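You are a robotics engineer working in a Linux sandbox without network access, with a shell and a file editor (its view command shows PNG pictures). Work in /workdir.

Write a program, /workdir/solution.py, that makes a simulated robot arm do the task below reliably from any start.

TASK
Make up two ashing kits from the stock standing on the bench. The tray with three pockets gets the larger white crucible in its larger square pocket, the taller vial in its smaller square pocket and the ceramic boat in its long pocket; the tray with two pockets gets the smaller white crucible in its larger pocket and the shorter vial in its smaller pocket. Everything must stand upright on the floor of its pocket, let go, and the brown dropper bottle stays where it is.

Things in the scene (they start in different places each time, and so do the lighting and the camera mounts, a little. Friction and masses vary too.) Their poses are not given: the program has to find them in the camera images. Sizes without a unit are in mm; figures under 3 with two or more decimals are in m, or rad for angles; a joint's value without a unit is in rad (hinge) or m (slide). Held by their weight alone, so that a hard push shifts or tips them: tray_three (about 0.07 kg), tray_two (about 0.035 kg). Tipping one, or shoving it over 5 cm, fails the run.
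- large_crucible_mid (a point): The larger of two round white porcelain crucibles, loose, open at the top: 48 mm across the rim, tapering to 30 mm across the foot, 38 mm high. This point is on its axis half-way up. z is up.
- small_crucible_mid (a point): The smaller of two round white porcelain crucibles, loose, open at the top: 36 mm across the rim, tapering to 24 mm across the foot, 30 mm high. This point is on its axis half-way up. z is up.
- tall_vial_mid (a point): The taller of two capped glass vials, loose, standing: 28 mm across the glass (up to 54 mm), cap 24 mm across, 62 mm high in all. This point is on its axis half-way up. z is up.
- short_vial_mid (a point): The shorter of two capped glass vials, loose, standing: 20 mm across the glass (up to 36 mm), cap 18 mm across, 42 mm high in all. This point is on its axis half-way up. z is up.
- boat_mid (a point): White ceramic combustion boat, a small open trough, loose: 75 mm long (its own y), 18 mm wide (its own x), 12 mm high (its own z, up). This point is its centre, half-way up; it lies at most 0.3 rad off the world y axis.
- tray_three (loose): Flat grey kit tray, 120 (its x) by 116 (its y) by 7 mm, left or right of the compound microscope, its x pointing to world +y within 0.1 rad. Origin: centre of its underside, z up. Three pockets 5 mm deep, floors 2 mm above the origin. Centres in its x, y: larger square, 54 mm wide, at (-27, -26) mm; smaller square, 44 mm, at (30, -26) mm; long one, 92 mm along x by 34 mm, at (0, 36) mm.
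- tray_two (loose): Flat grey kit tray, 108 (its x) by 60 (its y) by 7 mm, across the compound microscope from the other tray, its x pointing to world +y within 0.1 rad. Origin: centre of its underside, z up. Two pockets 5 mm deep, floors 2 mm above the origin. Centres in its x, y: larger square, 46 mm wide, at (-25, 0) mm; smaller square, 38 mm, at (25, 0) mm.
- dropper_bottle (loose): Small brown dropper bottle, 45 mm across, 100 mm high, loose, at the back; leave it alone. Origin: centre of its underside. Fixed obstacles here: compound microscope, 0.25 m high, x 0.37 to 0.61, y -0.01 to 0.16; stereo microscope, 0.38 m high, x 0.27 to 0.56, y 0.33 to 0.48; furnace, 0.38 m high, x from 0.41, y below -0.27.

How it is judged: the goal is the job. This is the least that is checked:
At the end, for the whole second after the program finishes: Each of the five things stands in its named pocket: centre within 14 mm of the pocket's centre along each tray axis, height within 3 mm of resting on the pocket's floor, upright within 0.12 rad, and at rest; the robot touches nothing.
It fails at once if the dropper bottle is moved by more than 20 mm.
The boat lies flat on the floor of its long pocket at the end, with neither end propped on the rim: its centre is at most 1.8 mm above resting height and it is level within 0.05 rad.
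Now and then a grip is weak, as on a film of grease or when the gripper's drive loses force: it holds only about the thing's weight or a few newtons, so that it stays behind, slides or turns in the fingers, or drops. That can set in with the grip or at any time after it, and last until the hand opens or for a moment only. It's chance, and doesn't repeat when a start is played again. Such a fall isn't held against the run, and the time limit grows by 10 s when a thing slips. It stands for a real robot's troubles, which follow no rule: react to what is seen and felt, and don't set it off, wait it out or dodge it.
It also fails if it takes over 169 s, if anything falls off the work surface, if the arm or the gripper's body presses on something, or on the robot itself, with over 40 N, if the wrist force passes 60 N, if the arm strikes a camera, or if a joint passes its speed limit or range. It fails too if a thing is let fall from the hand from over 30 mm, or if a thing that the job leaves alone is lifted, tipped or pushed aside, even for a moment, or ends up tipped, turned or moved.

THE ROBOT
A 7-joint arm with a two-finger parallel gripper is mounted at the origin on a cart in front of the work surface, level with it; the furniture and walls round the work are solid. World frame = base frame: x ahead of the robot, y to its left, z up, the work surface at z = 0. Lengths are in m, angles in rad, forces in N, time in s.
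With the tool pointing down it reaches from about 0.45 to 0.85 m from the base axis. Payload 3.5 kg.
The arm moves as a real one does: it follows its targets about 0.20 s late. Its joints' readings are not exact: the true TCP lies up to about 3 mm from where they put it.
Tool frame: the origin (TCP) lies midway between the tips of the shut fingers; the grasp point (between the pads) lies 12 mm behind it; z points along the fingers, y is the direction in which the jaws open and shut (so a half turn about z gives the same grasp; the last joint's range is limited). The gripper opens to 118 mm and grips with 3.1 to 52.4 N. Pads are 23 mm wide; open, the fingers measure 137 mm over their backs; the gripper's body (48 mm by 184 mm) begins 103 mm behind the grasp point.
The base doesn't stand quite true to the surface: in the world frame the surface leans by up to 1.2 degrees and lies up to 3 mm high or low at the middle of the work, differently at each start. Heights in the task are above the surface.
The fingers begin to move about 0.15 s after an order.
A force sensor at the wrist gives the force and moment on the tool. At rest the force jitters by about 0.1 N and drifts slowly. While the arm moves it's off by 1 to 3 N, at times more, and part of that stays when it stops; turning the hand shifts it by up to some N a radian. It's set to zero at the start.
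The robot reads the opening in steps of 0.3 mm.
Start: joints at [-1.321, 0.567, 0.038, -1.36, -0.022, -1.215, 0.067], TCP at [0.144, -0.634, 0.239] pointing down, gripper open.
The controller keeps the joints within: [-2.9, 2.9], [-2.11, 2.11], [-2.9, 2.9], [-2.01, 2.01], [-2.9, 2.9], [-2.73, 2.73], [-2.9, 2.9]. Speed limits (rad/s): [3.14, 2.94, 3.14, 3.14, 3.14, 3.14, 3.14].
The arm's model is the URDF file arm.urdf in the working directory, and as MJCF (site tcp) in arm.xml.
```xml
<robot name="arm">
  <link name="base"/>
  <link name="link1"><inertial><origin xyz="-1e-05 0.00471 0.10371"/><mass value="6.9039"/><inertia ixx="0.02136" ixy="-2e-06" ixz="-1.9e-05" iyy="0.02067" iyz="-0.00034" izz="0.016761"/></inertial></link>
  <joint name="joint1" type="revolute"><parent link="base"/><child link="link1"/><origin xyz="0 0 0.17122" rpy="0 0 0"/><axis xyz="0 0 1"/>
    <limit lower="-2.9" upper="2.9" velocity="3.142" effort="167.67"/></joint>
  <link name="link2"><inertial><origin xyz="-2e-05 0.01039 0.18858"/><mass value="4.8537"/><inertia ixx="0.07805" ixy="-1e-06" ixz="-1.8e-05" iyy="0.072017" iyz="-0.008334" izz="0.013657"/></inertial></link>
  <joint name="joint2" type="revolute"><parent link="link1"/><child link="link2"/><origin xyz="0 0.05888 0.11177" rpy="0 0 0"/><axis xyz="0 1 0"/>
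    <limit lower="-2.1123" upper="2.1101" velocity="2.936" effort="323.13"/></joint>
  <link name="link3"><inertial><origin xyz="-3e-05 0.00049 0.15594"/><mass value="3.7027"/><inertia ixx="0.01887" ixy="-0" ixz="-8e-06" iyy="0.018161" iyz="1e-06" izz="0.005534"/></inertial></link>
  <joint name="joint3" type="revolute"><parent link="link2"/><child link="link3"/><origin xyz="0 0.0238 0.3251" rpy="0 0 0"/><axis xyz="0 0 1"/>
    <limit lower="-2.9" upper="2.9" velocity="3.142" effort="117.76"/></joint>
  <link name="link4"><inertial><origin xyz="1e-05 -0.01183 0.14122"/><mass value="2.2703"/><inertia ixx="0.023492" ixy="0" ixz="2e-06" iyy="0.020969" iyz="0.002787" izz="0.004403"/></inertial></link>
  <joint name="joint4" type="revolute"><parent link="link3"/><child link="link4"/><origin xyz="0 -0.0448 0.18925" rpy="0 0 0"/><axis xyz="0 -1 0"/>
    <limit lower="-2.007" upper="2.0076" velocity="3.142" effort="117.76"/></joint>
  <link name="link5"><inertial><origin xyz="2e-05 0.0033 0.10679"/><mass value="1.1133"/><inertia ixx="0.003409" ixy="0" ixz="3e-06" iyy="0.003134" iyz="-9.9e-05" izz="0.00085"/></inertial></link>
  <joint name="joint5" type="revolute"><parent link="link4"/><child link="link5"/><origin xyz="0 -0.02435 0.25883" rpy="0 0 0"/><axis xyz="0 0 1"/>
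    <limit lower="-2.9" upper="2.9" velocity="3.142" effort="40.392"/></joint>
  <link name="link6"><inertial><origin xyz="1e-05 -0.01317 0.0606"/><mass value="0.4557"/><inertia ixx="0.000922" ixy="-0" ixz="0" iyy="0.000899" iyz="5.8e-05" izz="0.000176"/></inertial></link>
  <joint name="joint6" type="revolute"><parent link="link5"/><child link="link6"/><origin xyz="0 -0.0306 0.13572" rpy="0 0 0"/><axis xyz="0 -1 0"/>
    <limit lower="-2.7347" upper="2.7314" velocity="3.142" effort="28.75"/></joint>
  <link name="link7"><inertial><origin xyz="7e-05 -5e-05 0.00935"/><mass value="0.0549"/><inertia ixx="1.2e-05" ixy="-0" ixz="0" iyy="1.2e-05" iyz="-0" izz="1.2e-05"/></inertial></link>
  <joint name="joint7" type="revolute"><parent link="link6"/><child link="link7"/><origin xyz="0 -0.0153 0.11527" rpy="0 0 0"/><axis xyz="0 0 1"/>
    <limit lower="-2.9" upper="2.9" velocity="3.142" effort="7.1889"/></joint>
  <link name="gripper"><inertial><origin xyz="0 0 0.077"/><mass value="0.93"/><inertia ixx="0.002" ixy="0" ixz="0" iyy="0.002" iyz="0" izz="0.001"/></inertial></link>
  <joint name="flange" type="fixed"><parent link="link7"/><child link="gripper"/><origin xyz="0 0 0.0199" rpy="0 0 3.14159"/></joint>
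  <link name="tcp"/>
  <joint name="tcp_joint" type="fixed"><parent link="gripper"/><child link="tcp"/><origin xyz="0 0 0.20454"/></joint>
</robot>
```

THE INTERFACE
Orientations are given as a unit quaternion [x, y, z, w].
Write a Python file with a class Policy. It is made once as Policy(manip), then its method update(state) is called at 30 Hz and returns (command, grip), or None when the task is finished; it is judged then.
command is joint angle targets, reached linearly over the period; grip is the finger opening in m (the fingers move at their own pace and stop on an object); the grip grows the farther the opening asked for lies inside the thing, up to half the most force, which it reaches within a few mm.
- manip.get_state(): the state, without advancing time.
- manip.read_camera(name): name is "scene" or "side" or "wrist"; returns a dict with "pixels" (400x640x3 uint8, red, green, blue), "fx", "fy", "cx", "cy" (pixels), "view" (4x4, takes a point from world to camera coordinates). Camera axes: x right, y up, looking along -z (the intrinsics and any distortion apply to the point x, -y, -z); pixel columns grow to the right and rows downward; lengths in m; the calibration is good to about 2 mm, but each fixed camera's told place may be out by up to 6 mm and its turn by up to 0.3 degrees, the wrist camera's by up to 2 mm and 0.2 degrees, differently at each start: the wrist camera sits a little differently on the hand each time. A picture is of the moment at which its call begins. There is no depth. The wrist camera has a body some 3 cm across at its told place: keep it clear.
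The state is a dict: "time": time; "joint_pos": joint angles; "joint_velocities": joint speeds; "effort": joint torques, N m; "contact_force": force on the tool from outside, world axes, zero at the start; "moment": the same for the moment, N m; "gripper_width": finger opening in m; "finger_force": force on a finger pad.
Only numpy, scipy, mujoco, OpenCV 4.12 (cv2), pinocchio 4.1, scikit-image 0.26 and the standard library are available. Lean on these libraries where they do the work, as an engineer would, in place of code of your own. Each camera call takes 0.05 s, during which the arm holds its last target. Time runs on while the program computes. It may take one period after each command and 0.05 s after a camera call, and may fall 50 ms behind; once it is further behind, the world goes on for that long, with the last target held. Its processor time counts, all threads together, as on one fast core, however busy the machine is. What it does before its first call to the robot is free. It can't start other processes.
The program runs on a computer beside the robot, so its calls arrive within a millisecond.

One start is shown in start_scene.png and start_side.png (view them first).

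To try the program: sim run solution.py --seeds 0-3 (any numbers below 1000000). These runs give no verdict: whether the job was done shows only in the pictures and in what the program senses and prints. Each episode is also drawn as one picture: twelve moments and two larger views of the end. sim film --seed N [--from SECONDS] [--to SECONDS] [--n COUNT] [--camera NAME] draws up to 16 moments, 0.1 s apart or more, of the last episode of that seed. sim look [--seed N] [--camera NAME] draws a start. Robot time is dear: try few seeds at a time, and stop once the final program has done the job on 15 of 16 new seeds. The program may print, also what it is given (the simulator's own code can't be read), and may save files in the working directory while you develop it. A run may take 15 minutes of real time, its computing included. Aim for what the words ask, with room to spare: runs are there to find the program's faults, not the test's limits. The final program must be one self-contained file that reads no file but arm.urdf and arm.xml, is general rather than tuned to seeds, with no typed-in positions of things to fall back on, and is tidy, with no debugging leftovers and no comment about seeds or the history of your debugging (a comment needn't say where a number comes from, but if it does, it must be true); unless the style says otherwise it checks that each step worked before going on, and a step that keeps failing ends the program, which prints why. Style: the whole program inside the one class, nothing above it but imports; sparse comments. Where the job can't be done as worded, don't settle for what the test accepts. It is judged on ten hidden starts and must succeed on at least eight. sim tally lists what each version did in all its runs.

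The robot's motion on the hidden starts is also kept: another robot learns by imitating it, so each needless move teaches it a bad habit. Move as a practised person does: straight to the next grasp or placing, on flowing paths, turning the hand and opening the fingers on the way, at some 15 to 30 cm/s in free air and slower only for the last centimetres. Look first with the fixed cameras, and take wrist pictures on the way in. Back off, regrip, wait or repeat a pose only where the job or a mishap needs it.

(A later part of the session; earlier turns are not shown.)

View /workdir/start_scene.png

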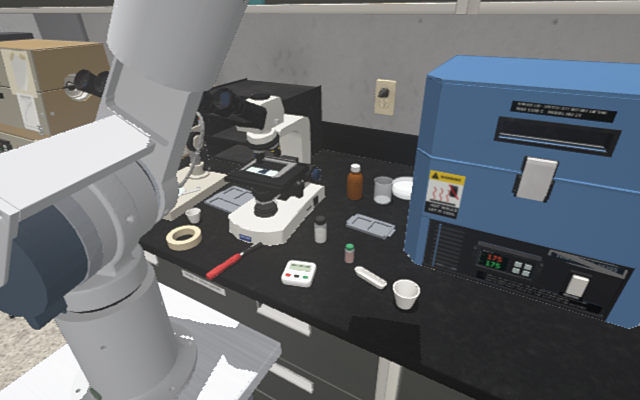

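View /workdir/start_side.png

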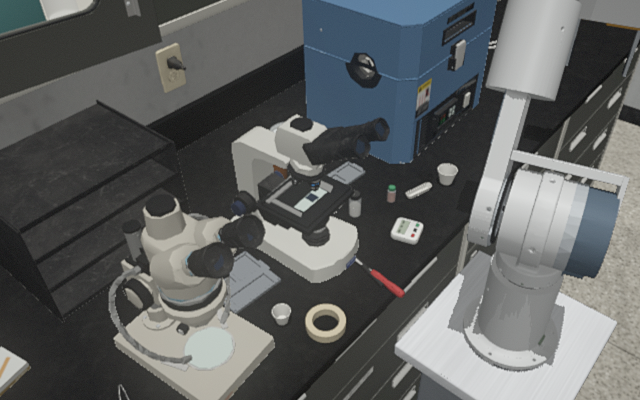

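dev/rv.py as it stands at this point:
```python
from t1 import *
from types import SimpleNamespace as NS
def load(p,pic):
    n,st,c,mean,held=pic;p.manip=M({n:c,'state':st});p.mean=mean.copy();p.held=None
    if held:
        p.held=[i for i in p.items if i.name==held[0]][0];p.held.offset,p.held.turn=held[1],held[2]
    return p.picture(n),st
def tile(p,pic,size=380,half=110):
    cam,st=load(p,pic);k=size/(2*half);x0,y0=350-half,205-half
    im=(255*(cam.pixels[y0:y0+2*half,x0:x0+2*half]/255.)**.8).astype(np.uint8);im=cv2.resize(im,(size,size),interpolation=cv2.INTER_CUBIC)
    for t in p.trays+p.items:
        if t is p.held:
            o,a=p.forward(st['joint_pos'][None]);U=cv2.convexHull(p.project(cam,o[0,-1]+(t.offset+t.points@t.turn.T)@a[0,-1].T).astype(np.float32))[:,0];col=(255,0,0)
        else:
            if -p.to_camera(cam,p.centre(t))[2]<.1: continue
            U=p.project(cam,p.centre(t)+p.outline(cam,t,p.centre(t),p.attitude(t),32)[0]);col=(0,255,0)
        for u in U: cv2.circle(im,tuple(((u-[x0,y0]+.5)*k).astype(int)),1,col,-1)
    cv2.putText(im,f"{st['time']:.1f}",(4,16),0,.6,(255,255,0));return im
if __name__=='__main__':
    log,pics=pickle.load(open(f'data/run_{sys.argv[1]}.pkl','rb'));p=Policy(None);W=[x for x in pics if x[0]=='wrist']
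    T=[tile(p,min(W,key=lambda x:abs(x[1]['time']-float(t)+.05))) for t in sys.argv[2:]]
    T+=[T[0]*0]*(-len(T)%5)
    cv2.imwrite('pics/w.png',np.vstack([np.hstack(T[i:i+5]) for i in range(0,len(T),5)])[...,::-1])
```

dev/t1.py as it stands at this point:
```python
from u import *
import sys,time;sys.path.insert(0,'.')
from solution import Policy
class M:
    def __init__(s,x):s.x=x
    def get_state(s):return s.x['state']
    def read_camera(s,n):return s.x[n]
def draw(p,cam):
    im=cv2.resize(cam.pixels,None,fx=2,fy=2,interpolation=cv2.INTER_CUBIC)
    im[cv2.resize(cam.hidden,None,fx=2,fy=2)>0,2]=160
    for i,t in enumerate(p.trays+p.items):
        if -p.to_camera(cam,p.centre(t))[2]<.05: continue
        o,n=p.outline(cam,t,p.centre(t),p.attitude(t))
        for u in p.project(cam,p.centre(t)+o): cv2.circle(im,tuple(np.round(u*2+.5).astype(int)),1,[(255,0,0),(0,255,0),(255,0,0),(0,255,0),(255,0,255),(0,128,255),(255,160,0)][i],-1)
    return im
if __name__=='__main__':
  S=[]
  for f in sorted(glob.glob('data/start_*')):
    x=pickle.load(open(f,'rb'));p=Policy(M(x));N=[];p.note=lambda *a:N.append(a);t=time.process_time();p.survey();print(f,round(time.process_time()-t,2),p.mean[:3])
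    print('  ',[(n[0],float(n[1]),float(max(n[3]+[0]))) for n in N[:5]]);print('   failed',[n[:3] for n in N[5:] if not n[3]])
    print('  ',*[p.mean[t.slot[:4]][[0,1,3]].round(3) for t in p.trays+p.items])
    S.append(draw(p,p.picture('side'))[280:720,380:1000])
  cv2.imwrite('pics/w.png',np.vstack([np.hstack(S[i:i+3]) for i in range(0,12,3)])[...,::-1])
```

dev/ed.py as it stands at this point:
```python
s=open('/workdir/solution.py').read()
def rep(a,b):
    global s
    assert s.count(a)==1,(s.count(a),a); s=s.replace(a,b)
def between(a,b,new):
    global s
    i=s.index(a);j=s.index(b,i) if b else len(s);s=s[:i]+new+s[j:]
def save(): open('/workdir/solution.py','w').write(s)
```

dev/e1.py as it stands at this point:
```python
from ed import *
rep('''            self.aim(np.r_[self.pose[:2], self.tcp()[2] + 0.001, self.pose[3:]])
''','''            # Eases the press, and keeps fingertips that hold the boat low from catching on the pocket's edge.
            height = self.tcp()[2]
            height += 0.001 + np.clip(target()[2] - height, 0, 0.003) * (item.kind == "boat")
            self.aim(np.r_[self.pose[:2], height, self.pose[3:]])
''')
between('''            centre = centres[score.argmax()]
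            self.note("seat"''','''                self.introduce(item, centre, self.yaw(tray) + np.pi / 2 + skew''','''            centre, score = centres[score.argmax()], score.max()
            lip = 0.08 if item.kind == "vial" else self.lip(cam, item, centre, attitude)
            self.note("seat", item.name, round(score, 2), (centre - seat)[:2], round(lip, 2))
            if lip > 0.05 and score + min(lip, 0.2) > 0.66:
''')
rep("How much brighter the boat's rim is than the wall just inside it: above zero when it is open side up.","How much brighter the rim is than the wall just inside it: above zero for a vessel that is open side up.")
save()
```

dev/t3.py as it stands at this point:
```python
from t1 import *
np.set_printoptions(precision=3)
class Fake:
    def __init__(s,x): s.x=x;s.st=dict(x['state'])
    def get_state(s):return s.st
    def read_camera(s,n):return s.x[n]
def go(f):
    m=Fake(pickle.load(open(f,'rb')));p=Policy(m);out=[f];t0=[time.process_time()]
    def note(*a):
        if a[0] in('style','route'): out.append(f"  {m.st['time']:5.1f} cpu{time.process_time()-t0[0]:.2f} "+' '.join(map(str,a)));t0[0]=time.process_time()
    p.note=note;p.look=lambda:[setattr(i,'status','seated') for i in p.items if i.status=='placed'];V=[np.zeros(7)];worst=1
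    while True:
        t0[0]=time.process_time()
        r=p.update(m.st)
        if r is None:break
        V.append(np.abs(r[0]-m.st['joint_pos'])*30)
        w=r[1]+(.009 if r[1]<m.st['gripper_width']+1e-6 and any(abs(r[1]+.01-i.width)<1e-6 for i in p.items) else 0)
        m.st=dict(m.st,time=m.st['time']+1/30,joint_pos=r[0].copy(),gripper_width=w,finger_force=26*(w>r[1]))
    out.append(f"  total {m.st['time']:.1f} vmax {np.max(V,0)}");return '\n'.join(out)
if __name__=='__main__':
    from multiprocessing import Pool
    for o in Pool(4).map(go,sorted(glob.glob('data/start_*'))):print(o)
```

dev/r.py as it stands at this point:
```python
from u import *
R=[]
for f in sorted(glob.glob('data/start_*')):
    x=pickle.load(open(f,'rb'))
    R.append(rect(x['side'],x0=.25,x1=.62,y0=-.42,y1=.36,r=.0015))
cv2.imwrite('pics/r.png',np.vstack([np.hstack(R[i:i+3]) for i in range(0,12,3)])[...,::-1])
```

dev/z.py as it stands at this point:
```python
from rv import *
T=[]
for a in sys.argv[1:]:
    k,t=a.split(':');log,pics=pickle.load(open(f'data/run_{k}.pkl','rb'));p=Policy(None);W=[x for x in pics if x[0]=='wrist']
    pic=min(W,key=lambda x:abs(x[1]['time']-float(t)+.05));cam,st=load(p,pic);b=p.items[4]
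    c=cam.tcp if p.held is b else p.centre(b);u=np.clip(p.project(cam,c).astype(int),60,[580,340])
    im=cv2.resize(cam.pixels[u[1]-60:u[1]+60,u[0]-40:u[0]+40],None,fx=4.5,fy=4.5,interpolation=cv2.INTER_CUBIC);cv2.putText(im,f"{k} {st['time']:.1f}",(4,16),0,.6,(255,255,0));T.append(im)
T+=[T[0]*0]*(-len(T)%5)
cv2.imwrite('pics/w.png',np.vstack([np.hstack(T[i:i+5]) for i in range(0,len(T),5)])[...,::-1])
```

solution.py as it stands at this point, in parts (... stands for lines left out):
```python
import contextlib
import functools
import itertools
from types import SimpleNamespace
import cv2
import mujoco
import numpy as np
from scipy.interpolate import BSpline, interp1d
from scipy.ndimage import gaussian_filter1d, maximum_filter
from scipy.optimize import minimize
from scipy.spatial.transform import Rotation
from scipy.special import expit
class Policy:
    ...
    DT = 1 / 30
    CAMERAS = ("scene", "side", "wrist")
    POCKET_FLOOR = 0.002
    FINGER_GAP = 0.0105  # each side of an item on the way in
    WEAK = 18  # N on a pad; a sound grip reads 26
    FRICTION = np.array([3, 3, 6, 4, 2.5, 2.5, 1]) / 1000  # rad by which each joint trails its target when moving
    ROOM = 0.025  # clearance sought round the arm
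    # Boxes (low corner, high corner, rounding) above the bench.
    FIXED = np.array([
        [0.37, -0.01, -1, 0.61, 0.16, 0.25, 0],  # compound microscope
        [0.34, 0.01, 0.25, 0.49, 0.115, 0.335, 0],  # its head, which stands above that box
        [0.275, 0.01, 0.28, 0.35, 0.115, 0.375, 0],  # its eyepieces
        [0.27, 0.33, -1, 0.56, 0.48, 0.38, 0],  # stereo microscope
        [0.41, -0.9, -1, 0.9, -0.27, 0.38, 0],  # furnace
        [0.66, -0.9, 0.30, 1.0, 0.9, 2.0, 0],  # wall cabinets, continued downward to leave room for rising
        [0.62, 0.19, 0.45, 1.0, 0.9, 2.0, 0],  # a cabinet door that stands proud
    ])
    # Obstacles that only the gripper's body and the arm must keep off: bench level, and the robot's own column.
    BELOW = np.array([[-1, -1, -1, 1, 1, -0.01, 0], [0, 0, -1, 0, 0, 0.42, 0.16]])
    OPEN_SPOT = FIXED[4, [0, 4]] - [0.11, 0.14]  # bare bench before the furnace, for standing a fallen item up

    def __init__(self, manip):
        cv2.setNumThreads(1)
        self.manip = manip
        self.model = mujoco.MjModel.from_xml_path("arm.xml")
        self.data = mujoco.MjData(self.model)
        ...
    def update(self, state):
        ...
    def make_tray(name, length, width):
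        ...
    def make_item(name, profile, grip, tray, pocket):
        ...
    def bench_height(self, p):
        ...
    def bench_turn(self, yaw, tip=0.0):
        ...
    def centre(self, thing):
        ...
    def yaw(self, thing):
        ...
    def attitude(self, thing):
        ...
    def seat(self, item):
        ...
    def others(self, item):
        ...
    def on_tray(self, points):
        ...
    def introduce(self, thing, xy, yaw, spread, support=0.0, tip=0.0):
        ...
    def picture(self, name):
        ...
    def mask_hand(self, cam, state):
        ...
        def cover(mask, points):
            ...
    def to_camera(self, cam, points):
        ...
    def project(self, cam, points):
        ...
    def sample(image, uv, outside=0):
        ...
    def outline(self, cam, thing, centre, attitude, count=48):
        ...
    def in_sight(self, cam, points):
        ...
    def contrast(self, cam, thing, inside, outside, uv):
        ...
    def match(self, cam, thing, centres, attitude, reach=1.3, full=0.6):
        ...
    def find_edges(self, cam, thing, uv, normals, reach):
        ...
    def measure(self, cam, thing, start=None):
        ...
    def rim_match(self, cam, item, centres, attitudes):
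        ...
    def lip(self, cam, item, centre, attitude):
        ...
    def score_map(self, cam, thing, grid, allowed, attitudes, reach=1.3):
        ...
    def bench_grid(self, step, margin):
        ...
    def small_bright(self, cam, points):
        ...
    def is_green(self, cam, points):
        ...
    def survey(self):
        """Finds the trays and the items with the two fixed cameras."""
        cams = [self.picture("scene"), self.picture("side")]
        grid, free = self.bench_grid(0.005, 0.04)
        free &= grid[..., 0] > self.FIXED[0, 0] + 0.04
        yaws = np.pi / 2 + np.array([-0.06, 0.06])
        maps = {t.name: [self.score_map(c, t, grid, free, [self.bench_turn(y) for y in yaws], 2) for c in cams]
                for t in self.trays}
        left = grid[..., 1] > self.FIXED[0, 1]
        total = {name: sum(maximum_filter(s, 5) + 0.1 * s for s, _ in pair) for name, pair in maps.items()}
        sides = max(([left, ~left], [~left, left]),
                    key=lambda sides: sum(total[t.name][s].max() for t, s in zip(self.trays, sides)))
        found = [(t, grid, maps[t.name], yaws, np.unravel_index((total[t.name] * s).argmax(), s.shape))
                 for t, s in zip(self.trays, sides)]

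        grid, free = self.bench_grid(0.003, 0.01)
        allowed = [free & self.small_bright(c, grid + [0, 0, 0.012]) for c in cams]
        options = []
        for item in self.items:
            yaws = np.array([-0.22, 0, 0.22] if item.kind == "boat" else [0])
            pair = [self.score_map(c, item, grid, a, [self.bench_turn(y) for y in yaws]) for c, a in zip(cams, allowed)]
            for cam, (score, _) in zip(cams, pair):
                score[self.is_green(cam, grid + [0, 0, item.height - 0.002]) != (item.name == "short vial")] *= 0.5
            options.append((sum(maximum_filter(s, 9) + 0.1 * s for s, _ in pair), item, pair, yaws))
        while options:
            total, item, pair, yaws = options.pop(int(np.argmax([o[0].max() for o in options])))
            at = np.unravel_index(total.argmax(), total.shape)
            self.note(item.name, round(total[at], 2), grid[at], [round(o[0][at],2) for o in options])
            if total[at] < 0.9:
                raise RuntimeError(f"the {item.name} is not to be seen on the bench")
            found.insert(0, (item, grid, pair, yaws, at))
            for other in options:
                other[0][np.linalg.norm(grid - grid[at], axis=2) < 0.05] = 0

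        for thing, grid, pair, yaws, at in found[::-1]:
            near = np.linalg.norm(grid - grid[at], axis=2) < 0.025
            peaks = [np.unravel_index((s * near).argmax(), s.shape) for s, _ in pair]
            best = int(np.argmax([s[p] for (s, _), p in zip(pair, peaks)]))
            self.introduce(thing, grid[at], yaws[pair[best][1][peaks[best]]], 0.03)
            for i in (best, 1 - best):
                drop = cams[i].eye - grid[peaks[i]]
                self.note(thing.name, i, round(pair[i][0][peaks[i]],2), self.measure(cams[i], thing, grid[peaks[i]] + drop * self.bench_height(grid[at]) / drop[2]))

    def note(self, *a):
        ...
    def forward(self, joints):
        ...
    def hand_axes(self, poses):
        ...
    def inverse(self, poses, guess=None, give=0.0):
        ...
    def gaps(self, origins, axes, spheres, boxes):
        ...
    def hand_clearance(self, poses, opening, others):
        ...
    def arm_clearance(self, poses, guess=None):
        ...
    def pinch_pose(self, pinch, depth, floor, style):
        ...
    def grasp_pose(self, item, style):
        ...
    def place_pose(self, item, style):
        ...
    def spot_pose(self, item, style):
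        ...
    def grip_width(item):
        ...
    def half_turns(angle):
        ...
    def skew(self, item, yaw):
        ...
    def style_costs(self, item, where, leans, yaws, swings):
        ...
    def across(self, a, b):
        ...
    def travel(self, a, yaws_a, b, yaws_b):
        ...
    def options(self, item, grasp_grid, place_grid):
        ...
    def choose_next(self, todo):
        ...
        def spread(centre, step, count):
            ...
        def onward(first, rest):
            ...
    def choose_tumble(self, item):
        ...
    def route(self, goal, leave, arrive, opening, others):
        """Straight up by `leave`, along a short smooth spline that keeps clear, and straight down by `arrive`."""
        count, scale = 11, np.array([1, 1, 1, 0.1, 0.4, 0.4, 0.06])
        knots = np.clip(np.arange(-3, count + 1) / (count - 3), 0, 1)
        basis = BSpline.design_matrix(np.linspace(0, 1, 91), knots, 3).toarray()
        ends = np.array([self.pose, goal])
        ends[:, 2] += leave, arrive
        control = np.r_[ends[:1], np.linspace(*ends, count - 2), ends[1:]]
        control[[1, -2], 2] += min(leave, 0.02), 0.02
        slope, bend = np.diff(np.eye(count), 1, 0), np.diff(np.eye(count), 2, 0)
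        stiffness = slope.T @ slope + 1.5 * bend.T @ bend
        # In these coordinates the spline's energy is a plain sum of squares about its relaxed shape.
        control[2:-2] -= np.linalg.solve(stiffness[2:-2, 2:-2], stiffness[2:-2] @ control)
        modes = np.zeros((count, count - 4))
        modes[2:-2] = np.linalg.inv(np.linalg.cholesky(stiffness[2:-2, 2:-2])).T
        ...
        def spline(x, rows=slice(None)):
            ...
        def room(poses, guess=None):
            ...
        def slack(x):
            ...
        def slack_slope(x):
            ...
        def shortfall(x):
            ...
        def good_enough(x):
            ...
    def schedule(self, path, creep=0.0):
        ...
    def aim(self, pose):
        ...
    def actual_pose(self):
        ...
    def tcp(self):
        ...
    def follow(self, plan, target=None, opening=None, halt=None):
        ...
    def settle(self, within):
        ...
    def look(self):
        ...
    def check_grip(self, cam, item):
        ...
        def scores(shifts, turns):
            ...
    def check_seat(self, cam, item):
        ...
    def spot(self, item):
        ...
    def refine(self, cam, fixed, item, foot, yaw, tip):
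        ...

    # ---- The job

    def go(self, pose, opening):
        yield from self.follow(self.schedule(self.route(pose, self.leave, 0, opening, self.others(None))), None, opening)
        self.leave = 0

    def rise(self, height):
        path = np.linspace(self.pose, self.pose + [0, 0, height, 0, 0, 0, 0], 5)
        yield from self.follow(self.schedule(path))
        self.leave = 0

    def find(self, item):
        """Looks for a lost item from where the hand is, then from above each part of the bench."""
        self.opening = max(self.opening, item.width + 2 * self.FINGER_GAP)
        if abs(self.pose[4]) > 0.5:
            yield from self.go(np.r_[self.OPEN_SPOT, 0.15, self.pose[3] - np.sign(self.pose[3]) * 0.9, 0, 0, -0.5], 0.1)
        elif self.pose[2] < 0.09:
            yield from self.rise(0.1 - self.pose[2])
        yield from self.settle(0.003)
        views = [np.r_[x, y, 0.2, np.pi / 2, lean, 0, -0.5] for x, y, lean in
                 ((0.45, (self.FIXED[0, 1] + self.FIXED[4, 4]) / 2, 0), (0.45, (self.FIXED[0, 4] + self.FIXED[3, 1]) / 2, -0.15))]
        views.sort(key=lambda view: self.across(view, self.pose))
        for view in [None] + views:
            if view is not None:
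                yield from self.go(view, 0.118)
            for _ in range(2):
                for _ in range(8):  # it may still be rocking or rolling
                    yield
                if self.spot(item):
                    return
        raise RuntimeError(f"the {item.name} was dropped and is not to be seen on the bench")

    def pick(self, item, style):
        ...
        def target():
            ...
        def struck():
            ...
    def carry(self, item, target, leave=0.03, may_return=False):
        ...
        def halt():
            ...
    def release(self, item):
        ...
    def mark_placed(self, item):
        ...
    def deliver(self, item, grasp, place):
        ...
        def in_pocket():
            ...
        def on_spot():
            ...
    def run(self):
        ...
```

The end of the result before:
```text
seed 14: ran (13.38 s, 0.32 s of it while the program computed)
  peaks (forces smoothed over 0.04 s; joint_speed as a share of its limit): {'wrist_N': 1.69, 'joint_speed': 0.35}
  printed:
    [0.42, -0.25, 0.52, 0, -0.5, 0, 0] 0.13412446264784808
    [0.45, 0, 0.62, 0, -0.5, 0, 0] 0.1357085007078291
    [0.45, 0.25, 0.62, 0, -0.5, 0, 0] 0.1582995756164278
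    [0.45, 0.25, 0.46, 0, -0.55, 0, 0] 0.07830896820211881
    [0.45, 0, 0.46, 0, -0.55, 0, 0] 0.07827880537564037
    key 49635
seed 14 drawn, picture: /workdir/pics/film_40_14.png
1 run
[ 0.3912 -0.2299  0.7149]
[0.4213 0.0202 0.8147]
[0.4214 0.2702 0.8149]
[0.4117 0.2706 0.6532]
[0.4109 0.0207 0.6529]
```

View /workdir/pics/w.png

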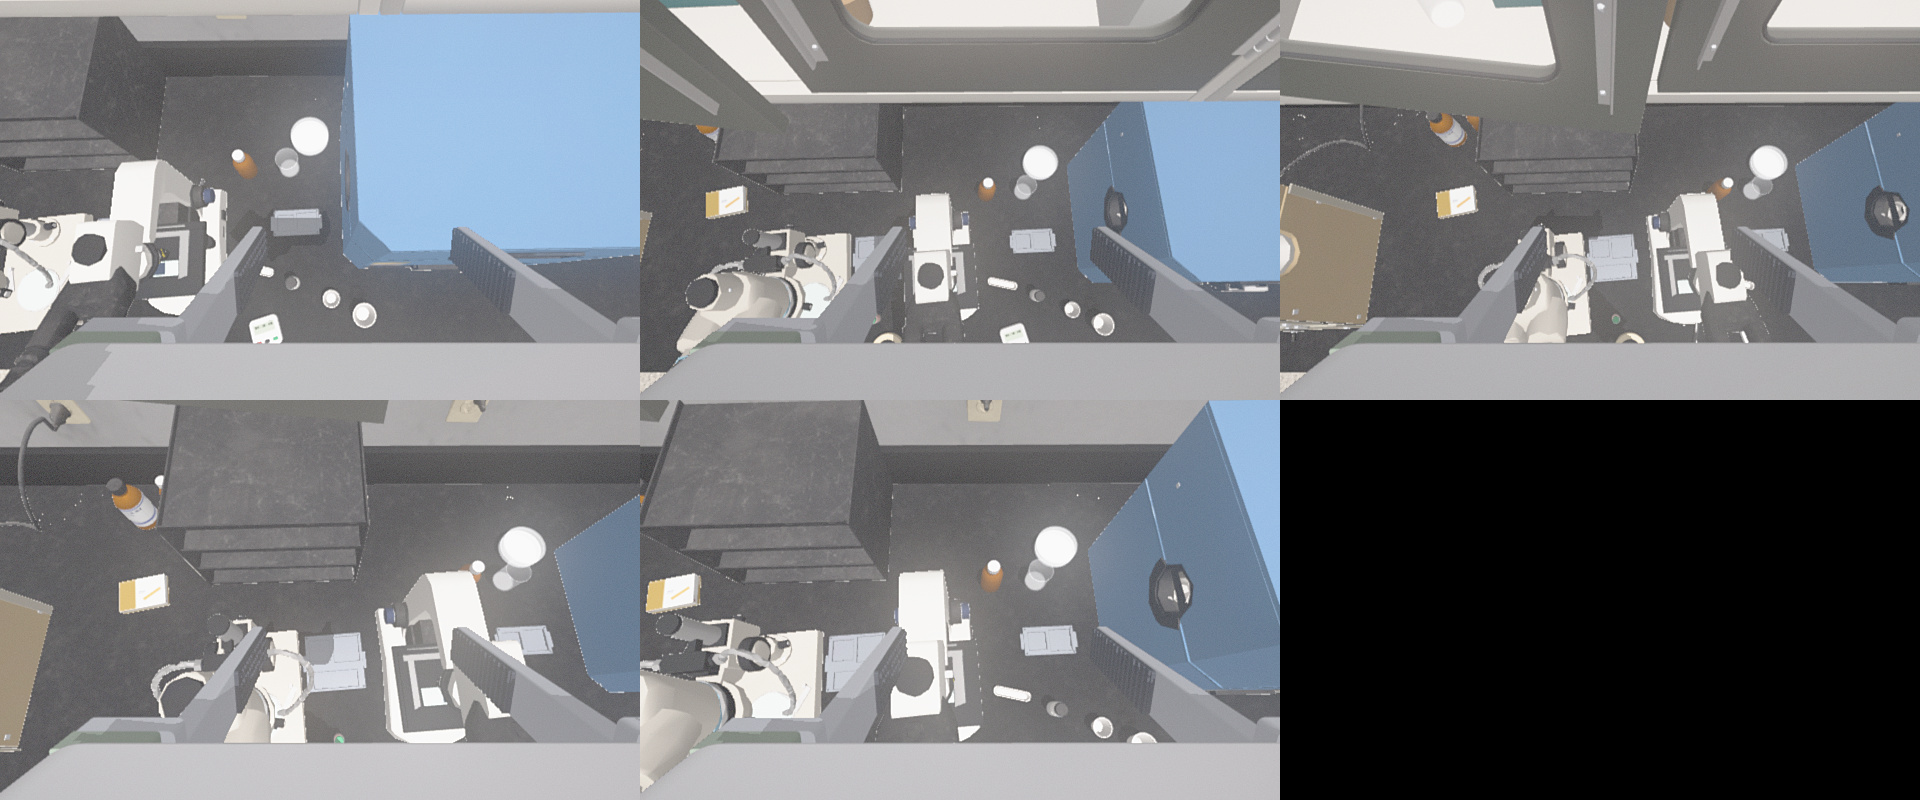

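```bash
cd /workdir && export OMP_NUM_THREADS=1; cat > dev/t14.py <<'E'
from rv import *
np.set_printoptions(precision=3,suppress=True)
p=Policy(None);log,pics=pickle.load(open(f'data/run_49635.pkl','rb'))
C=[load(p,x)[0] for x in pics if x[0]=='wrist'];print(p.mean[:3])
def tri(n,*obs):
    A=np.zeros((3,3));b=np.zeros(3);L=[]
    for i,u,v in obs:
        c=C[i];d=c.view[:3,:3].T@np.array([(u-c.cx)/c.fx,-(v-c.cy)/c.fy,-1]);d/=np.linalg.norm(d);M=np.eye(3)-np.outer(d,d);A+=M;b+=M@c.eye;L.append((M,c.eye))
    x=np.linalg.solve(A,b);z=x[2]-p.bench_height(x);print(n,x,'bench frame',np.r_[x[:2]+p.mean[1:3]*z,z],np.array([np.linalg.norm(M@(x-e)) for M,e in L]))
tri('door corner',(2,1639-1280,132),(3,385,422-400),(1,778-640,131))
tri('door handle foot',(2,1605-1280,112),(1,712-640,117))
tri('handle2 foot',(2,1708-1280,68),(1,823-640,68))
tri('door2 corner',(2,1657-1280,92),(1,812-640,92))
tri('cab edge (x,z only)',(1,1196-640,101),(0,357,13))
tri('shelf top front right',(3,364,524-400),(4,851-640,524-400))
E
python3 dev/t14.py
```

```text
[-0.     0.005 -0.004]
door corner [0.591 0.232 0.502] bench frame [0.593 0.229 0.503] [0.001 0.003 0.002]
door handle foot [0.585 0.27  0.55 ] bench frame [0.588 0.268 0.551] [0.003 0.003]
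handle2 foot [0.636 0.165 0.554] bench frame [0.639 0.163 0.554] [0. 0.]
door2 corner [0.65  0.207 0.495] bench frame [0.653 0.204 0.495] [0. 0.]
cab edge (x,z only) [ 0.637 -0.26   0.492] bench frame [ 0.64  -0.262  0.49 ] [0.002 0.002]
shelf top front right [0.689 0.207 0.224] bench frame [0.69  0.206 0.223] [0.001 0.001]
```

```bash
cd /workdir && export OMP_NUM_THREADS=1; cat > dev/t15.py <<'E'
from rv import *
p=Policy(None);log,pics=pickle.load(open(f'data/run_49635.pkl','rb'))
C=[load(p,x)[0] for x in pics if x[0]=='wrist'];T=[]
for i,x0,y0 in ((3,190,200),(4,20,200),(1,40,200)):
    cam=C[i];k=4;im=cv2.resize((255*(cam.pixels[y0:y0+150,x0:x0+160]/255.)**.7).astype(np.uint8),None,fx=k,fy=k,interpolation=cv2.INTER_CUBIC)
    b=p.FIXED[3].copy();b[2]=0;P=np.array([(x,y,z) for x in b[[0,3]] for y in b[[1,4]] for z in b[[2,5]]]);U=((p.project(cam,P)-[x0,y0]+.5)*k).astype(int)
    for j in range(8):
        for d in (1,2,4):
            if not j&d: cv2.line(im,tuple(U[j]),tuple(U[j+d]),(255,0,0),1)
    for z,col in ((.1,(0,255,0)),(.2,(255,255,0))):
        U=((p.project(cam,np.array([[.35,.33,z],[.56,.33,z]]))-[x0,y0]+.5)*k).astype(int);cv2.line(im,tuple(U[0]),tuple(U[1]),col,1)
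    T.append(im)
cv2.imwrite('pics/w.png',np.hstack(T)[...,::-1])
E
python3 dev/t15.py
```

View /workdir/pics/w.png

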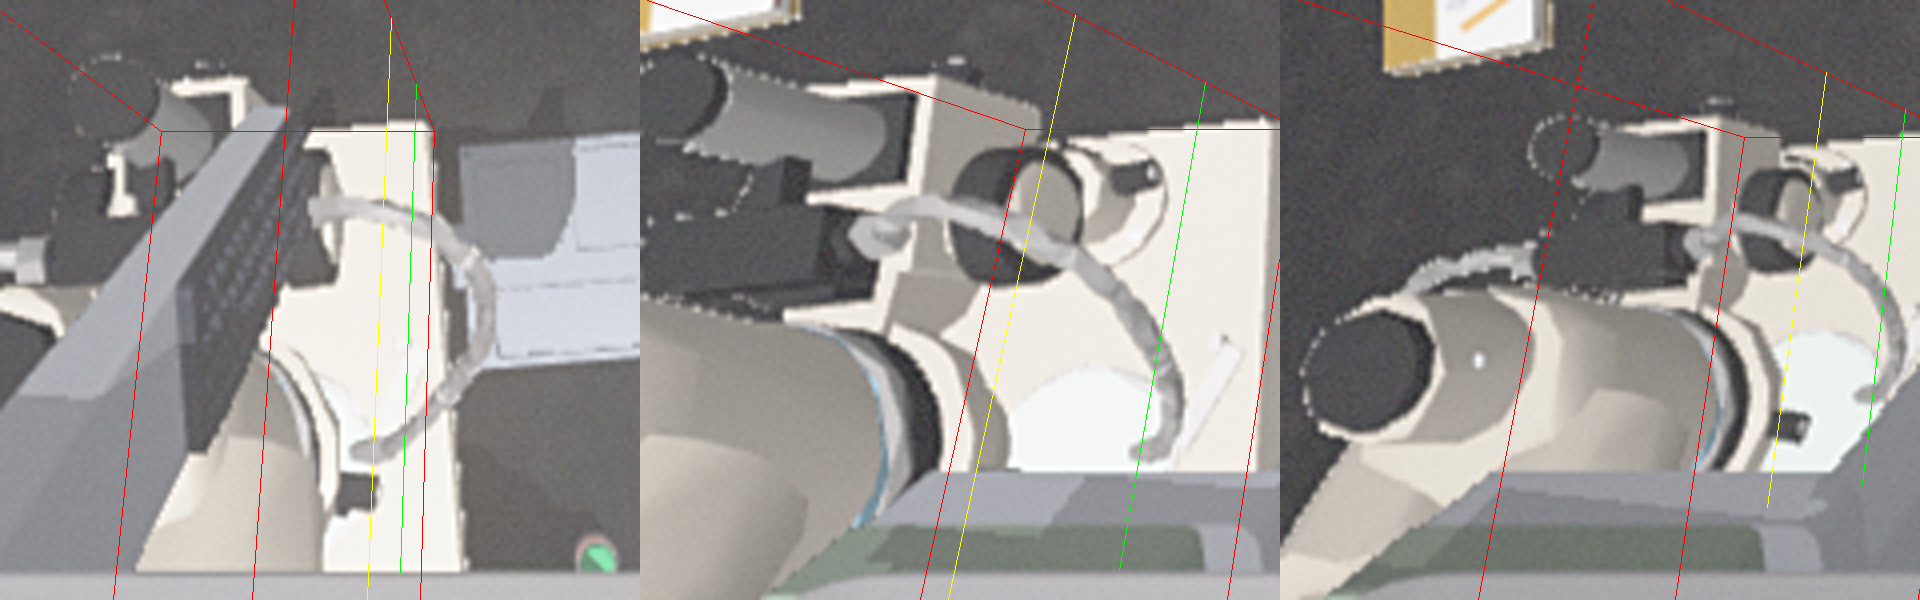

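```bash
cd /workdir && export OMP_NUM_THREADS=1; cat >> dev/t14.py <<'E'
print()
for n,a,b,r in (('g0',365,930,207),('g1',420,1000,222),('g2',463,1060,252),('g3',484,1118,295),('g4',478,1155,345),('g5',450,1170,390),('g6',410,1168,428),('g7',360,1140,452)):
    tri(n,(3,190+a/4,200+r/4),(4,20+(b-640)/4,200+r/4))
G=np.array([[.48,.31,.2],[.45,.29,.18]])
E
python3 dev/t14.py | tail -8
```

```text
g0 [0.476 0.328 0.25 ] bench frame [0.477 0.327 0.252] [0.001 0.001]
g1 [0.472 0.311 0.241] bench frame [0.474 0.31  0.242] [0.001 0.001]
g2 [0.464 0.297 0.228] bench frame [0.465 0.296 0.229] [0.001 0.001]
g3 [0.452 0.29  0.2  ] bench frame [0.453 0.29  0.201] [0.001 0.001]
g4 [0.436 0.294 0.163] bench frame [0.437 0.293 0.165] [0.001 0.001]
g5 [0.42  0.308 0.122] bench frame [0.421 0.307 0.124] [0.001 0.001]
g6 [0.405 0.328 0.081] bench frame [0.405 0.327 0.083] [0.001 0.001]
g7 [0.394 0.353 0.054] bench frame [0.394 0.353 0.056] [0.001 0.001]
```

```bash
cd /workdir && export OMP_NUM_THREADS=1; cat > dev/t16.py <<'E'
from t1 import *
from scipy.interpolate import interp1d
np.set_printoptions(precision=3,suppress=True)
p=Policy(None)
G=np.array([[.477,.327,.252],[.474,.31,.242],[.465,.296,.229],[.453,.29,.201],[.437,.293,.165],[.421,.307,.124],[.405,.327,.083]]);G=interp1d(range(7),G,axis=0)(np.linspace(0,6,30))
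for f in sorted(glob.glob('data/run_*.pkl')):
    log,pics=pickle.load(open(f,'rb'));p.mean=pics[-1][3];Q=np.array([l[0]['joint_pos'] for l in log]);o,a=p.forward(Q)
    g=G.copy();g[:,:2]-=p.mean[1:3]*g[:,2:];g[:,2]+=p.bench_height(g)
    L=np.einsum('nkj,nji->nki',g[None]-o[:,-1,None],a[:,-1])
    body=np.abs(L-[0,0,-.155])-[.024,.092,.04];body=np.linalg.norm(np.maximum(body,0),axis=2)+np.minimum(body.max(2),0)-.005
    cam=np.linalg.norm(L-[.069,-.02,-.184],axis=2)-.02
    F=np.array([l[0]['contact_force'] for l in log])
    print(f,'body',body.min().round(3),round(log[body.min(1).argmin()][0]['time'],1),'cam',cam.min().round(3),round(log[cam.min(1).argmin()][0]['time'],1),F[cam.min(1).argmin()])
E
python3 dev/t16.py
```

```text
data/run_29600.pkl body 0.015 26.1 cam 0.002 23.7 [ 1.748 -0.335 -1.045]
data/run_3561.pkl body 0.001 13.9 cam -0.002 39.5 [0.251 0.409 0.605]
data/run_49635.pkl body 0.308 10.3 cam 0.391 10.1 [0.325 0.087 0.418]
data/run_55990.pkl body 0.001 31.8 cam -0.006 74.8 [-0.552  0.696 -1.989]
data/run_64822.pkl body 0.019 19.8 cam -0.001 30.8 [ 0.655 -1.468  0.053]
data/run_68458.pkl body 0.012 9.6 cam 0.006 38.3 [-0.344 -1.368 -0.046]
data/run_80142.pkl body 0.003 25.0 cam -0.014 48.0 [-0.048 -1.183 -0.649]
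data/run_83028.pkl body 0.0 27.2 cam -0.006 30.1 [ 0.059 -0.27  -0.269]
data/run_84723.pkl body 0.019 16.4 cam -0.008 34.8 [-0.025  2.754 -2.029]
data/run_85060.pkl body -0.002 24.9 cam -0.004 22.4 [-0.036 -0.952 -0.101]
data/run_92035.pkl body -0.002 29.9 cam -0.002 55.5 [ 1.689  1.98  -1.676]
data/run_97925.pkl body -0.006 10.0 cam -0.01 12.3 [-2.214 -1.149  0.127]
```

```bash
cd /workdir && export OMP_NUM_THREADS=1; cp solution.py dev/v4.py; cat > dev/e1.py <<'E'
from ed import *
between('''        [0.41, -0.9, -1, 0.9, -0.27''','''    ])
    # Obstacles that''','''        [0.445, 0.295, 0.16, 0.47, 0.33, 0.24, 0],  # the core of its gooseneck lamp, which arches out of that box
        [0.41, -0.9, -1, 0.9, -0.27, 0.38, 0],  # furnace
        [0.635, -0.9, 0.49, 1.0, 0.9, 2.0, 0],  # wall cabinets
        [0.575, 0.225, 0.495, 1.0, 0.9, 2.0, 0],  # a cabinet door that stands ajar
        [0.66, -0.9, 0.30, 1.0, 0.9, 2.0, 0],  # the space under the cabinets, where the wrist could not rise
''')
rep("OPEN_SPOT = FIXED[4, [0, 4]] -","COMPOUND, STEREO, FURNACE = FIXED[[0, 3, 5]]\n    OPEN_SPOT = FURNACE[[0, 4]] -")
s_=None
import ed
ed.s=ed.s.replace("self.FIXED[0, ","self.COMPOUND[").replace("self.FIXED[4, ","self.FURNACE[").replace("self.FIXED[3, ","self.STEREO[")
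rep("control[[1, -2], 2] += min(leave, 0.02), 0.02","control[[1, -2], 2] += np.minimum([leave, arrive], 0.02)")
between('''    def rise(self''','''    def find(self''','''    def rise(self, height):
        """Lifts the hand, drawing it in or straightening it as far as the room above calls for."""
        moves = np.array([(x, y, height, 0, -share * self.pose[4], 0, 0)
                          for x in (0, -0.02, -0.04) for y in (0, -0.02, 0.02) for share in (0, 0.4, 0.8)])
        goals = self.pose + moves
        room = np.min([self.hand_clearance(goals, self.opening, []), *self.arm_clearance(goals)[1:]], 0)
        cost = np.maximum(self.ROOM - room, 0) + np.abs(moves) @ [0.1, 0.1, 0, 0, 0.02, 0, 0]
        self.leave = min(self.leave, height / 2)
        yield from self.go(goals[cost.argmin()], self.opening)

''')
save()
E
python3 dev/e1.py; grep -n 'FIXED\[' solution.py; cat > dev/t17.py <<'E'
from t3 import *
from scipy.interpolate import interp1d
G=np.array([[.477,.327,.252],[.474,.31,.242],[.465,.296,.229],[.453,.29,.201],[.437,.293,.165],[.421,.307,.124],[.405,.327,.083]]);G=interp1d(range(7),G,axis=0)(np.linspace(0,6,30))
def go(f):
    x=pickle.load(open(f,'rb'))
    if 'run_' in f: x={n:c for n,_,c,*_ in x[1][:2]}|{'state':x[1][0][1]}
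    m=Fake(x);p=Policy(m);Q=[];N=[];p.note=lambda *a:N.append(a);p.look=lambda:[setattr(i,'status','seated') for i in p.items if i.status=='placed'];t0=time.process_time()
    while (r:=p.update(m.st)) is not None:
        Q.append(p.joints);w=r[1]+(.009 if r[1]<m.st['gripper_width']+1e-6 and any(abs(r[1]+.01-i.width)<1e-6 for i in p.items) else 0)
        m.st=dict(m.st,time=m.st['time']+1/30,joint_pos=p.joints.copy(),gripper_width=w,finger_force=26*(w>r[1]))
    o,a=p.forward(np.array(Q));g=G.copy();g[:,:2]-=p.mean[1:3]*g[:,2:];g[:,2]+=p.bench_height(g)
    L=np.einsum('nkj,nji->nki',g[None]-o[:,-1,None],a[:,-1]);body=np.abs(L-[0,0,-.155])-[.024,.092,.04];body=np.linalg.norm(np.maximum(body,0),axis=2)+np.minimum(body.max(2),0)-.005
    cam=np.linalg.norm(L-[.069,-.02,-.184],axis=2)-.02
    gap=[min(p.gaps(o[:,i],a[:,i],s,b[None]).min() for i,s in((7,p.hand),(5,p.hub),(4,p.forearm),(2,p.upper_arm))) for b in p.FIXED]
    return f"{f[5:]:16s} T {m.st['time']:.1f} cpu {time.process_time()-t0:.1f} lamp {body.min()*1e3:3.0f} {cam.min()*1e3:3.0f} gaps {np.round(np.array(gap)*1e3).astype(int)} short {max(n[3] for n in N if n[0]=='route')} cost {[float(n[-1]) for n in N if n[0]=='style']} ztop {o[:,-1,2].max():.2f}"
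if __name__=='__main__':
    from multiprocessing import Pool
    for o in Pool(4).map(go,sorted(glob.glob('data/start_*'))+[f'data/run_{k}.pkl' for k in (3561,29600,49635,97925)]):print(o)
E
python3 dev/t17.py
```

```text
45:    COMPOUND, STEREO, FURNACE = FIXED[[0, 3, 5]]
230:        a, b = (self.FIXED[:, :3] - cam.eye) / ray, (self.FIXED[:, 3:6] - cam.eye) / ray
362:        for box in self.FIXED[self.FIXED[:, 2] < 0]:
Stopped: there is no room for the hand to move the short vial
Stopped: there is no room for the hand to move the boat
Stopped: there is no room for the hand to move the short vial
start_39776.pkl  T 28.0 cpu 3.8 lamp   7   5 gaps [ 4 24 31 22  8 25 55 44 26] short 0.002 cost [6.1, 18.1, 7.2, 2.3, 1033.9] ztop 0.42
start_55990.pkl  T 27.8 cpu 3.8 lamp   7   9 gaps [ 5 32 52 27  7 26 25 25 43] short 0.003 cost [7.2, 2.0, 17.7, 8.3, 1029.0] ztop 0.41
start_64822.pkl  T 36.8 cpu 6.1 lamp -15   4 gaps [ 6 25 38  5 -5 11 41 32 30] short 0.003 cost [6.2, 12.6, 23.0, 9.7, 19.7] ztop 0.42
start_66933.pkl  T 23.6 cpu 3.1 lamp  -1   7 gaps [24 21 19  9  7 23 25 20 28] short 0.005 cost [20.5, 7.5, 6.6, 1023.2] ztop 0.41
start_67790.pkl  T 39.1 cpu 5.4 lamp  -0  10 gaps [ 9 26 29 16  5 19 44 22 23] short 0.004 cost [22.7, 10.8, 1.7, 11.3, 14.7] ztop 0.41
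start_68458.pkl  T 36.9 cpu 5.0 lamp  -7  10 gaps [ 9 13 37 15  5 12 50 30 21] short 0.004 cost [18.0, 7.9, 2.8, 2.3, 22.0] ztop 0.42
start_68459.pkl  T 41.8 cpu 5.9 lamp  14   8 gaps [ 7 13 23 22  8 11 30 19 28] short 0.005 cost [8.4, 18.3, 7.9, 26.8, 20.0] ztop 0.41
start_80142.pkl  T 37.7 cpu 4.5 lamp -17  -1 gaps [ 7 20 35  1  2 17 20 21 23] short 0.005 cost [8.0, 20.7, 13.6, 4.4, 23.5] ztop 0.40
start_83028.pkl  T 36.4 cpu 4.6 lamp -16   3 gaps [ 9 19  0  5 -5  8 46 31 31] short 0.003 cost [19.3, 6.4, 2.4, 26.2, 17.7] ztop 0.40
start_84723.pkl  T 37.9 cpu 4.8 lamp -18   0 gaps [ 2 33 32  4  0 19 25 52 23] short 0.003 cost [7.5, 15.7, 13.3, 5.2, 18.9] ztop 0.40
start_85060.pkl  T 38.3 cpu 5.9 lamp  -0   9 gaps [ 4 27 28  6  6 14 33 25 30] short 0.004 cost [21.6, 8.7, 10.8, 5.4, 14.5] ztop 0.42
start_92035.pkl  T 36.6 cpu 4.7 lamp  -7   8 gaps [10 47 30 11  4  8 42 42 24] short 0.003 cost [25.0, 9.8, 1.5, 10.4, 12.9] ztop 0.41
run_3561.pkl     T 40.6 cpu 5.3 lamp  -5   5 gaps [ 0 14 10  0  6  9 25 25 32] short 0.005 cost [15.2, 6.5, 37.8, 8.0, 10.2] ztop 0.41
run_29600.pkl    T 33.8 cpu 4.6 lamp  16  11 gaps [ 4 27 15 21  7  4 32 22 18] short 0.004 cost [7.7, 2.7, 7.3, 33.6, 9.7] ztop 0.39
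run_49635.pkl    T 41.5 cpu 6.4 lamp   1   2 gaps [ 4 22 25 10  4 14 27 21 29] short 0.004 cost [18.0, 23.5, 11.7, 10.4, 17.7] ztop 0.41
run_97925.pkl    T 34.0 cpu 5.0 lamp -14   1 gaps [ 2 41 25  5  1  5 34 53 22] short 0.004 cost [27.8, 16.4, 6.7, 1.5, 16.0] ztop 0.41
```

```bash
cd /workdir && export OMP_NUM_THREADS=1; cat > dev/t18.py <<'E'
from t1 import *
p=Policy(None)
for f in sorted(glob.glob('data/run_*.pkl')) if len(sys.argv)<2 else [f'data/run_{k}.pkl' for k in sys.argv[1:]]:
    log,pics=pickle.load(open(f,'rb'));p.mean=pics[-1][3];Q=np.array([l[0]['joint_pos'] for l in log]);o,a=p.forward(Q)
    print(f,[int(1e3*min(p.gaps(o[:,i],a[:,i],s,b[None]).min() for i,s in((7,p.hand),(5,p.hub),(4,p.forearm),(2,p.upper_arm)))) for b in p.FIXED])
E
python3 dev/t18.py; sed -i 's/\[0.445, 0.295, 0.16, 0.47, 0.33, 0.24, 0\]/[0.42, 0.285, 0.12, 0.48, 0.33, 0.255, -0.022]/' solution.py; python3 dev/t17.py; sed -i 's/0.255, -0.022\]/0.255, -0.2]/' solution.py; python3 dev/t17.py
```

```text
data/run_29600.pkl [18, 24, -20, 21, -3, 0, 29, 14, 20]
data/run_3561.pkl [15, 24, -19, 19, -8, 5, 46, 6, 42]
data/run_49635.pkl [285, 208, 148, 166, 314, 169, 187, 127, 212]
data/run_55990.pkl [15, 14, 21, 15, -9, 9, 52, 26, 27]
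data/run_64822.pkl [20, 45, 28, 17, -5, 9, 48, 7, 28]
data/run_68458.pkl [12, 11, -20, 4, 0, 10, 58, 7, 22]
data/run_80142.pkl [10, 15, 19, 3, -14, 14, 48, 13, 21]
data/run_83028.pkl [13, 26, -17, 18, -11, 6, 41, -9, 41]
data/run_84723.pkl [17, 28, 35, 13, -12, 14, 50, 18, 24]
data/run_85060.pkl [16, -5, -14, -11, -8, 6, 56, 25, 23]
data/run_92035.pkl [15, 42, 19, 15, -6, 3, 8, 5, 24]
data/run_97925.pkl [12, 39, 25, 21, -13, 2, 32, 21, 2]
start_39776.pkl  T 38.0 cpu 6.0 lamp   5 -13 gaps [ 6 26 -4  2  2  4 54 16 25] short 0.005 cost [8.2, 52.0, 7.2, 2.3, 14.4] ztop 0.40
start_55990.pkl  T 37.6 cpu 6.0 lamp -11  -8 gaps [ 7 17 26  5  6 12 25 27 26] short 0.003 cost [7.2, 2.0, 15.8, 9.1, 24.8] ztop 0.41
start_64822.pkl  T 36.8 cpu 5.9 lamp  -3   2 gaps [12 33 38 14  7 11 58 26 30] short 0.003 cost [6.2, 12.6, 21.8, 8.0, 14.4] ztop 0.42
start_66933.pkl  T 43.1 cpu 7.5 lamp  -1  -5 gaps [17 21 19  9  0  5 25 11 27] short 0.004 cost [19.6, 8.8, 37.3, 10.1, 19.9] ztop 0.42
start_67790.pkl  T 38.3 cpu 5.3 lamp   1   7 gaps [11 18 47 20  9 19 46 19 23] short 0.006 cost [18.9, 11.5, 1.7, 11.3, 10.4] ztop 0.41
start_68458.pkl  T 36.9 cpu 5.8 lamp   5  10 gaps [12 13 37 18 19 12 50 25 21] short 0.005 cost [18.0, 7.9, 2.8, 2.3, 18.1] ztop 0.42
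start_68459.pkl  T 41.8 cpu 5.3 lamp   9   5 gaps [13 21 31 22 11  8 30 24 28] short 0.003 cost [8.4, 15.4, 7.9, 23.2, 14.1] ztop 0.41
start_80142.pkl  T 38.1 cpu 5.8 lamp  -7  -7 gaps [ 6 19 28  6  7 17 41 25 23] short 0.005 cost [8.0, 19.9, 13.8, 4.4, 14.1] ztop 0.41
start_83028.pkl  T 36.3 cpu 4.5 lamp   2  -6 gaps [ 9 21  0  7  7  8 51 30 31] short 0.004 cost [18.7, 6.4, 2.4, 24.9, 13.1] ztop 0.40
start_84723.pkl  T 37.5 cpu 5.0 lamp  14   3 gaps [ 9 29 32 13 11 19 25 25 23] short 0.003 cost [7.5, 11.9, 13.2, 5.2, 13.0] ztop 0.41
start_85060.pkl  T 37.6 cpu 4.9 lamp   0   0 gaps [13 19 26 12 11 14 23 25 30] short 0.003 cost [15.8, 8.9, 10.8, 5.4, 13.7] ztop 0.41
start_92035.pkl  T 36.1 cpu 5.7 lamp   4   6 gaps [15 41 26 17 16  8 24 29 24] short 0.004 cost [24.8, 9.8, 1.5, 10.4, 8.9] ztop 0.41
run_3561.pkl     T 41.4 cpu 4.8 lamp   7   2 gaps [ 6 23  3 19 12  5 25 23 30] short 0.004 cost [12.4, 8.4, 1.6, 34.6, 12.9] ztop 0.41
run_29600.pkl    T 33.9 cpu 4.7 lamp  -2   3 gaps [ 12  27 -19  14  13   5  32  46  18] short 0.003 cost [7.7, 2.7, 7.3, 26.5, 8.5] ztop 0.39
run_49635.pkl    T 43.5 cpu 9.3 lamp  -1  -1 gaps [ 9 30 22 13 11 14 24 13 25] short 0.008 cost [18.0, 19.1, 9.3, 10.4, 13.0] ztop 0.42
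run_97925.pkl    T 34.1 cpu 4.5 lamp  -4  -4 gaps [10 39 25  9  9  5 34 52 22] short 0.003 cost [27.1, 13.2, 6.6, 1.5, 16.0] ztop 0.40
start_39776.pkl  T 38.1 cpu 5.6 lamp   5 -13 gaps [ 14  26  -8   9 165   9  54  33  25] short 0.002 cost [8.2, 36.3, 6.8, 2.3, 13.4] ztop 0.41
start_55990.pkl  T 37.9 cpu 4.8 lamp   7  -5 gaps [ 14  11  29  21 177  14  44  24  26] short 0.003 cost [7.2, 2.0, 15.3, 9.1, 15.3] ztop 0.41
start_64822.pkl  T 36.9 cpu 5.3 lamp  16   2 gaps [ 16  45  38  20 176  11  53  22  30] short 0.003 cost [6.2, 12.6, 10.3, 8.0, 9.8] ztop 0.42
start_66933.pkl  T 42.2 cpu 7.1 lamp  -8  -5 gaps [ 20  21  19   9 170   8  25  21  27] short 0.004 cost [19.6, 7.0, 18.9, 10.1, 19.9] ztop 0.41
start_67790.pkl  T 38.1 cpu 4.7 lamp  -2  -1 gaps [ 22  26  56  16 178  19  45  25  23] short 0.004 cost [12.8, 10.9, 1.7, 11.3, 6.5] ztop 0.41
start_68458.pkl  T 36.8 cpu 5.1 lamp   5  10 gaps [ 16  13  28  18 187  12  50  25  21] short 0.004 cost [18.0, 7.9, 2.8, 2.3, 18.1] ztop 0.40
start_68459.pkl  T 42.1 cpu 5.0 lamp  15   2 gaps [ 19  21  31  19 181   8  28  22  28] short 0.004 cost [8.4, 9.7, 11.1, 7.9, 20.8] ztop 0.41
start_80142.pkl  T 38.0 cpu 5.0 lamp   7 -12 gaps [ 19  20  28  17 174  16  41  22  23] short 0.004 cost [8.0, 11.3, 13.2, 4.4, 13.0] ztop 0.40
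start_83028.pkl  T 36.6 cpu 4.6 lamp  -1  -4 gaps [ 13  25   0  19 178   8  51  23  31] short 0.004 cost [18.7, 6.4, 2.4, 22.7, 7.2] ztop 0.40
start_84723.pkl  T 37.7 cpu 5.2 lamp  14  -9 gaps [ 20  25  32  13 177  19  25  22  23] short 0.003 cost [7.5, 7.7, 13.3, 5.2, 7.0] ztop 0.41
start_85060.pkl  T 37.5 cpu 4.9 lamp  -3  -5 gaps [ 21  19  24  20 177  14  22  23  30] short 0.003 cost [11.7, 7.2, 10.8, 5.4, 9.6] ztop 0.41
start_92035.pkl  T 36.4 cpu 4.3 lamp   4   1 gaps [ 15  46  25  18 183   8  41  26  24] short 0.003 cost [24.8, 9.8, 1.5, 10.4, 6.8] ztop 0.41
run_3561.pkl     T 41.7 cpu 5.6 lamp   7  -8 gaps [ 20  23 -20  18 173   8  38  21  38] short 0.005 cost [11.7, 7.9, 1.4, 27.9, 12.8] ztop 0.40
run_29600.pkl    T 33.8 cpu 4.7 lamp  14   1 gaps [ 19  27 -19  20 179   5  32  25  18] short 0.003 cost [7.7, 2.7, 7.3, 23.4, 7.7] ztop 0.39
run_49635.pkl    T 41.7 cpu 6.8 lamp  -4  -4 gaps [ 14  33  23  13 178  14  23  13  25] short 0.008 cost [18.0, 17.8, 7.7, 10.4, 13.0] ztop 0.42
run_97925.pkl    T 34.0 cpu 5.0 lamp  -5 -11 gaps [ 13  43  25  18 173   5  35  27  21] short 0.002 cost [27.1, 6.5, 6.4, 1.5, 16.0] ztop 0.40
```

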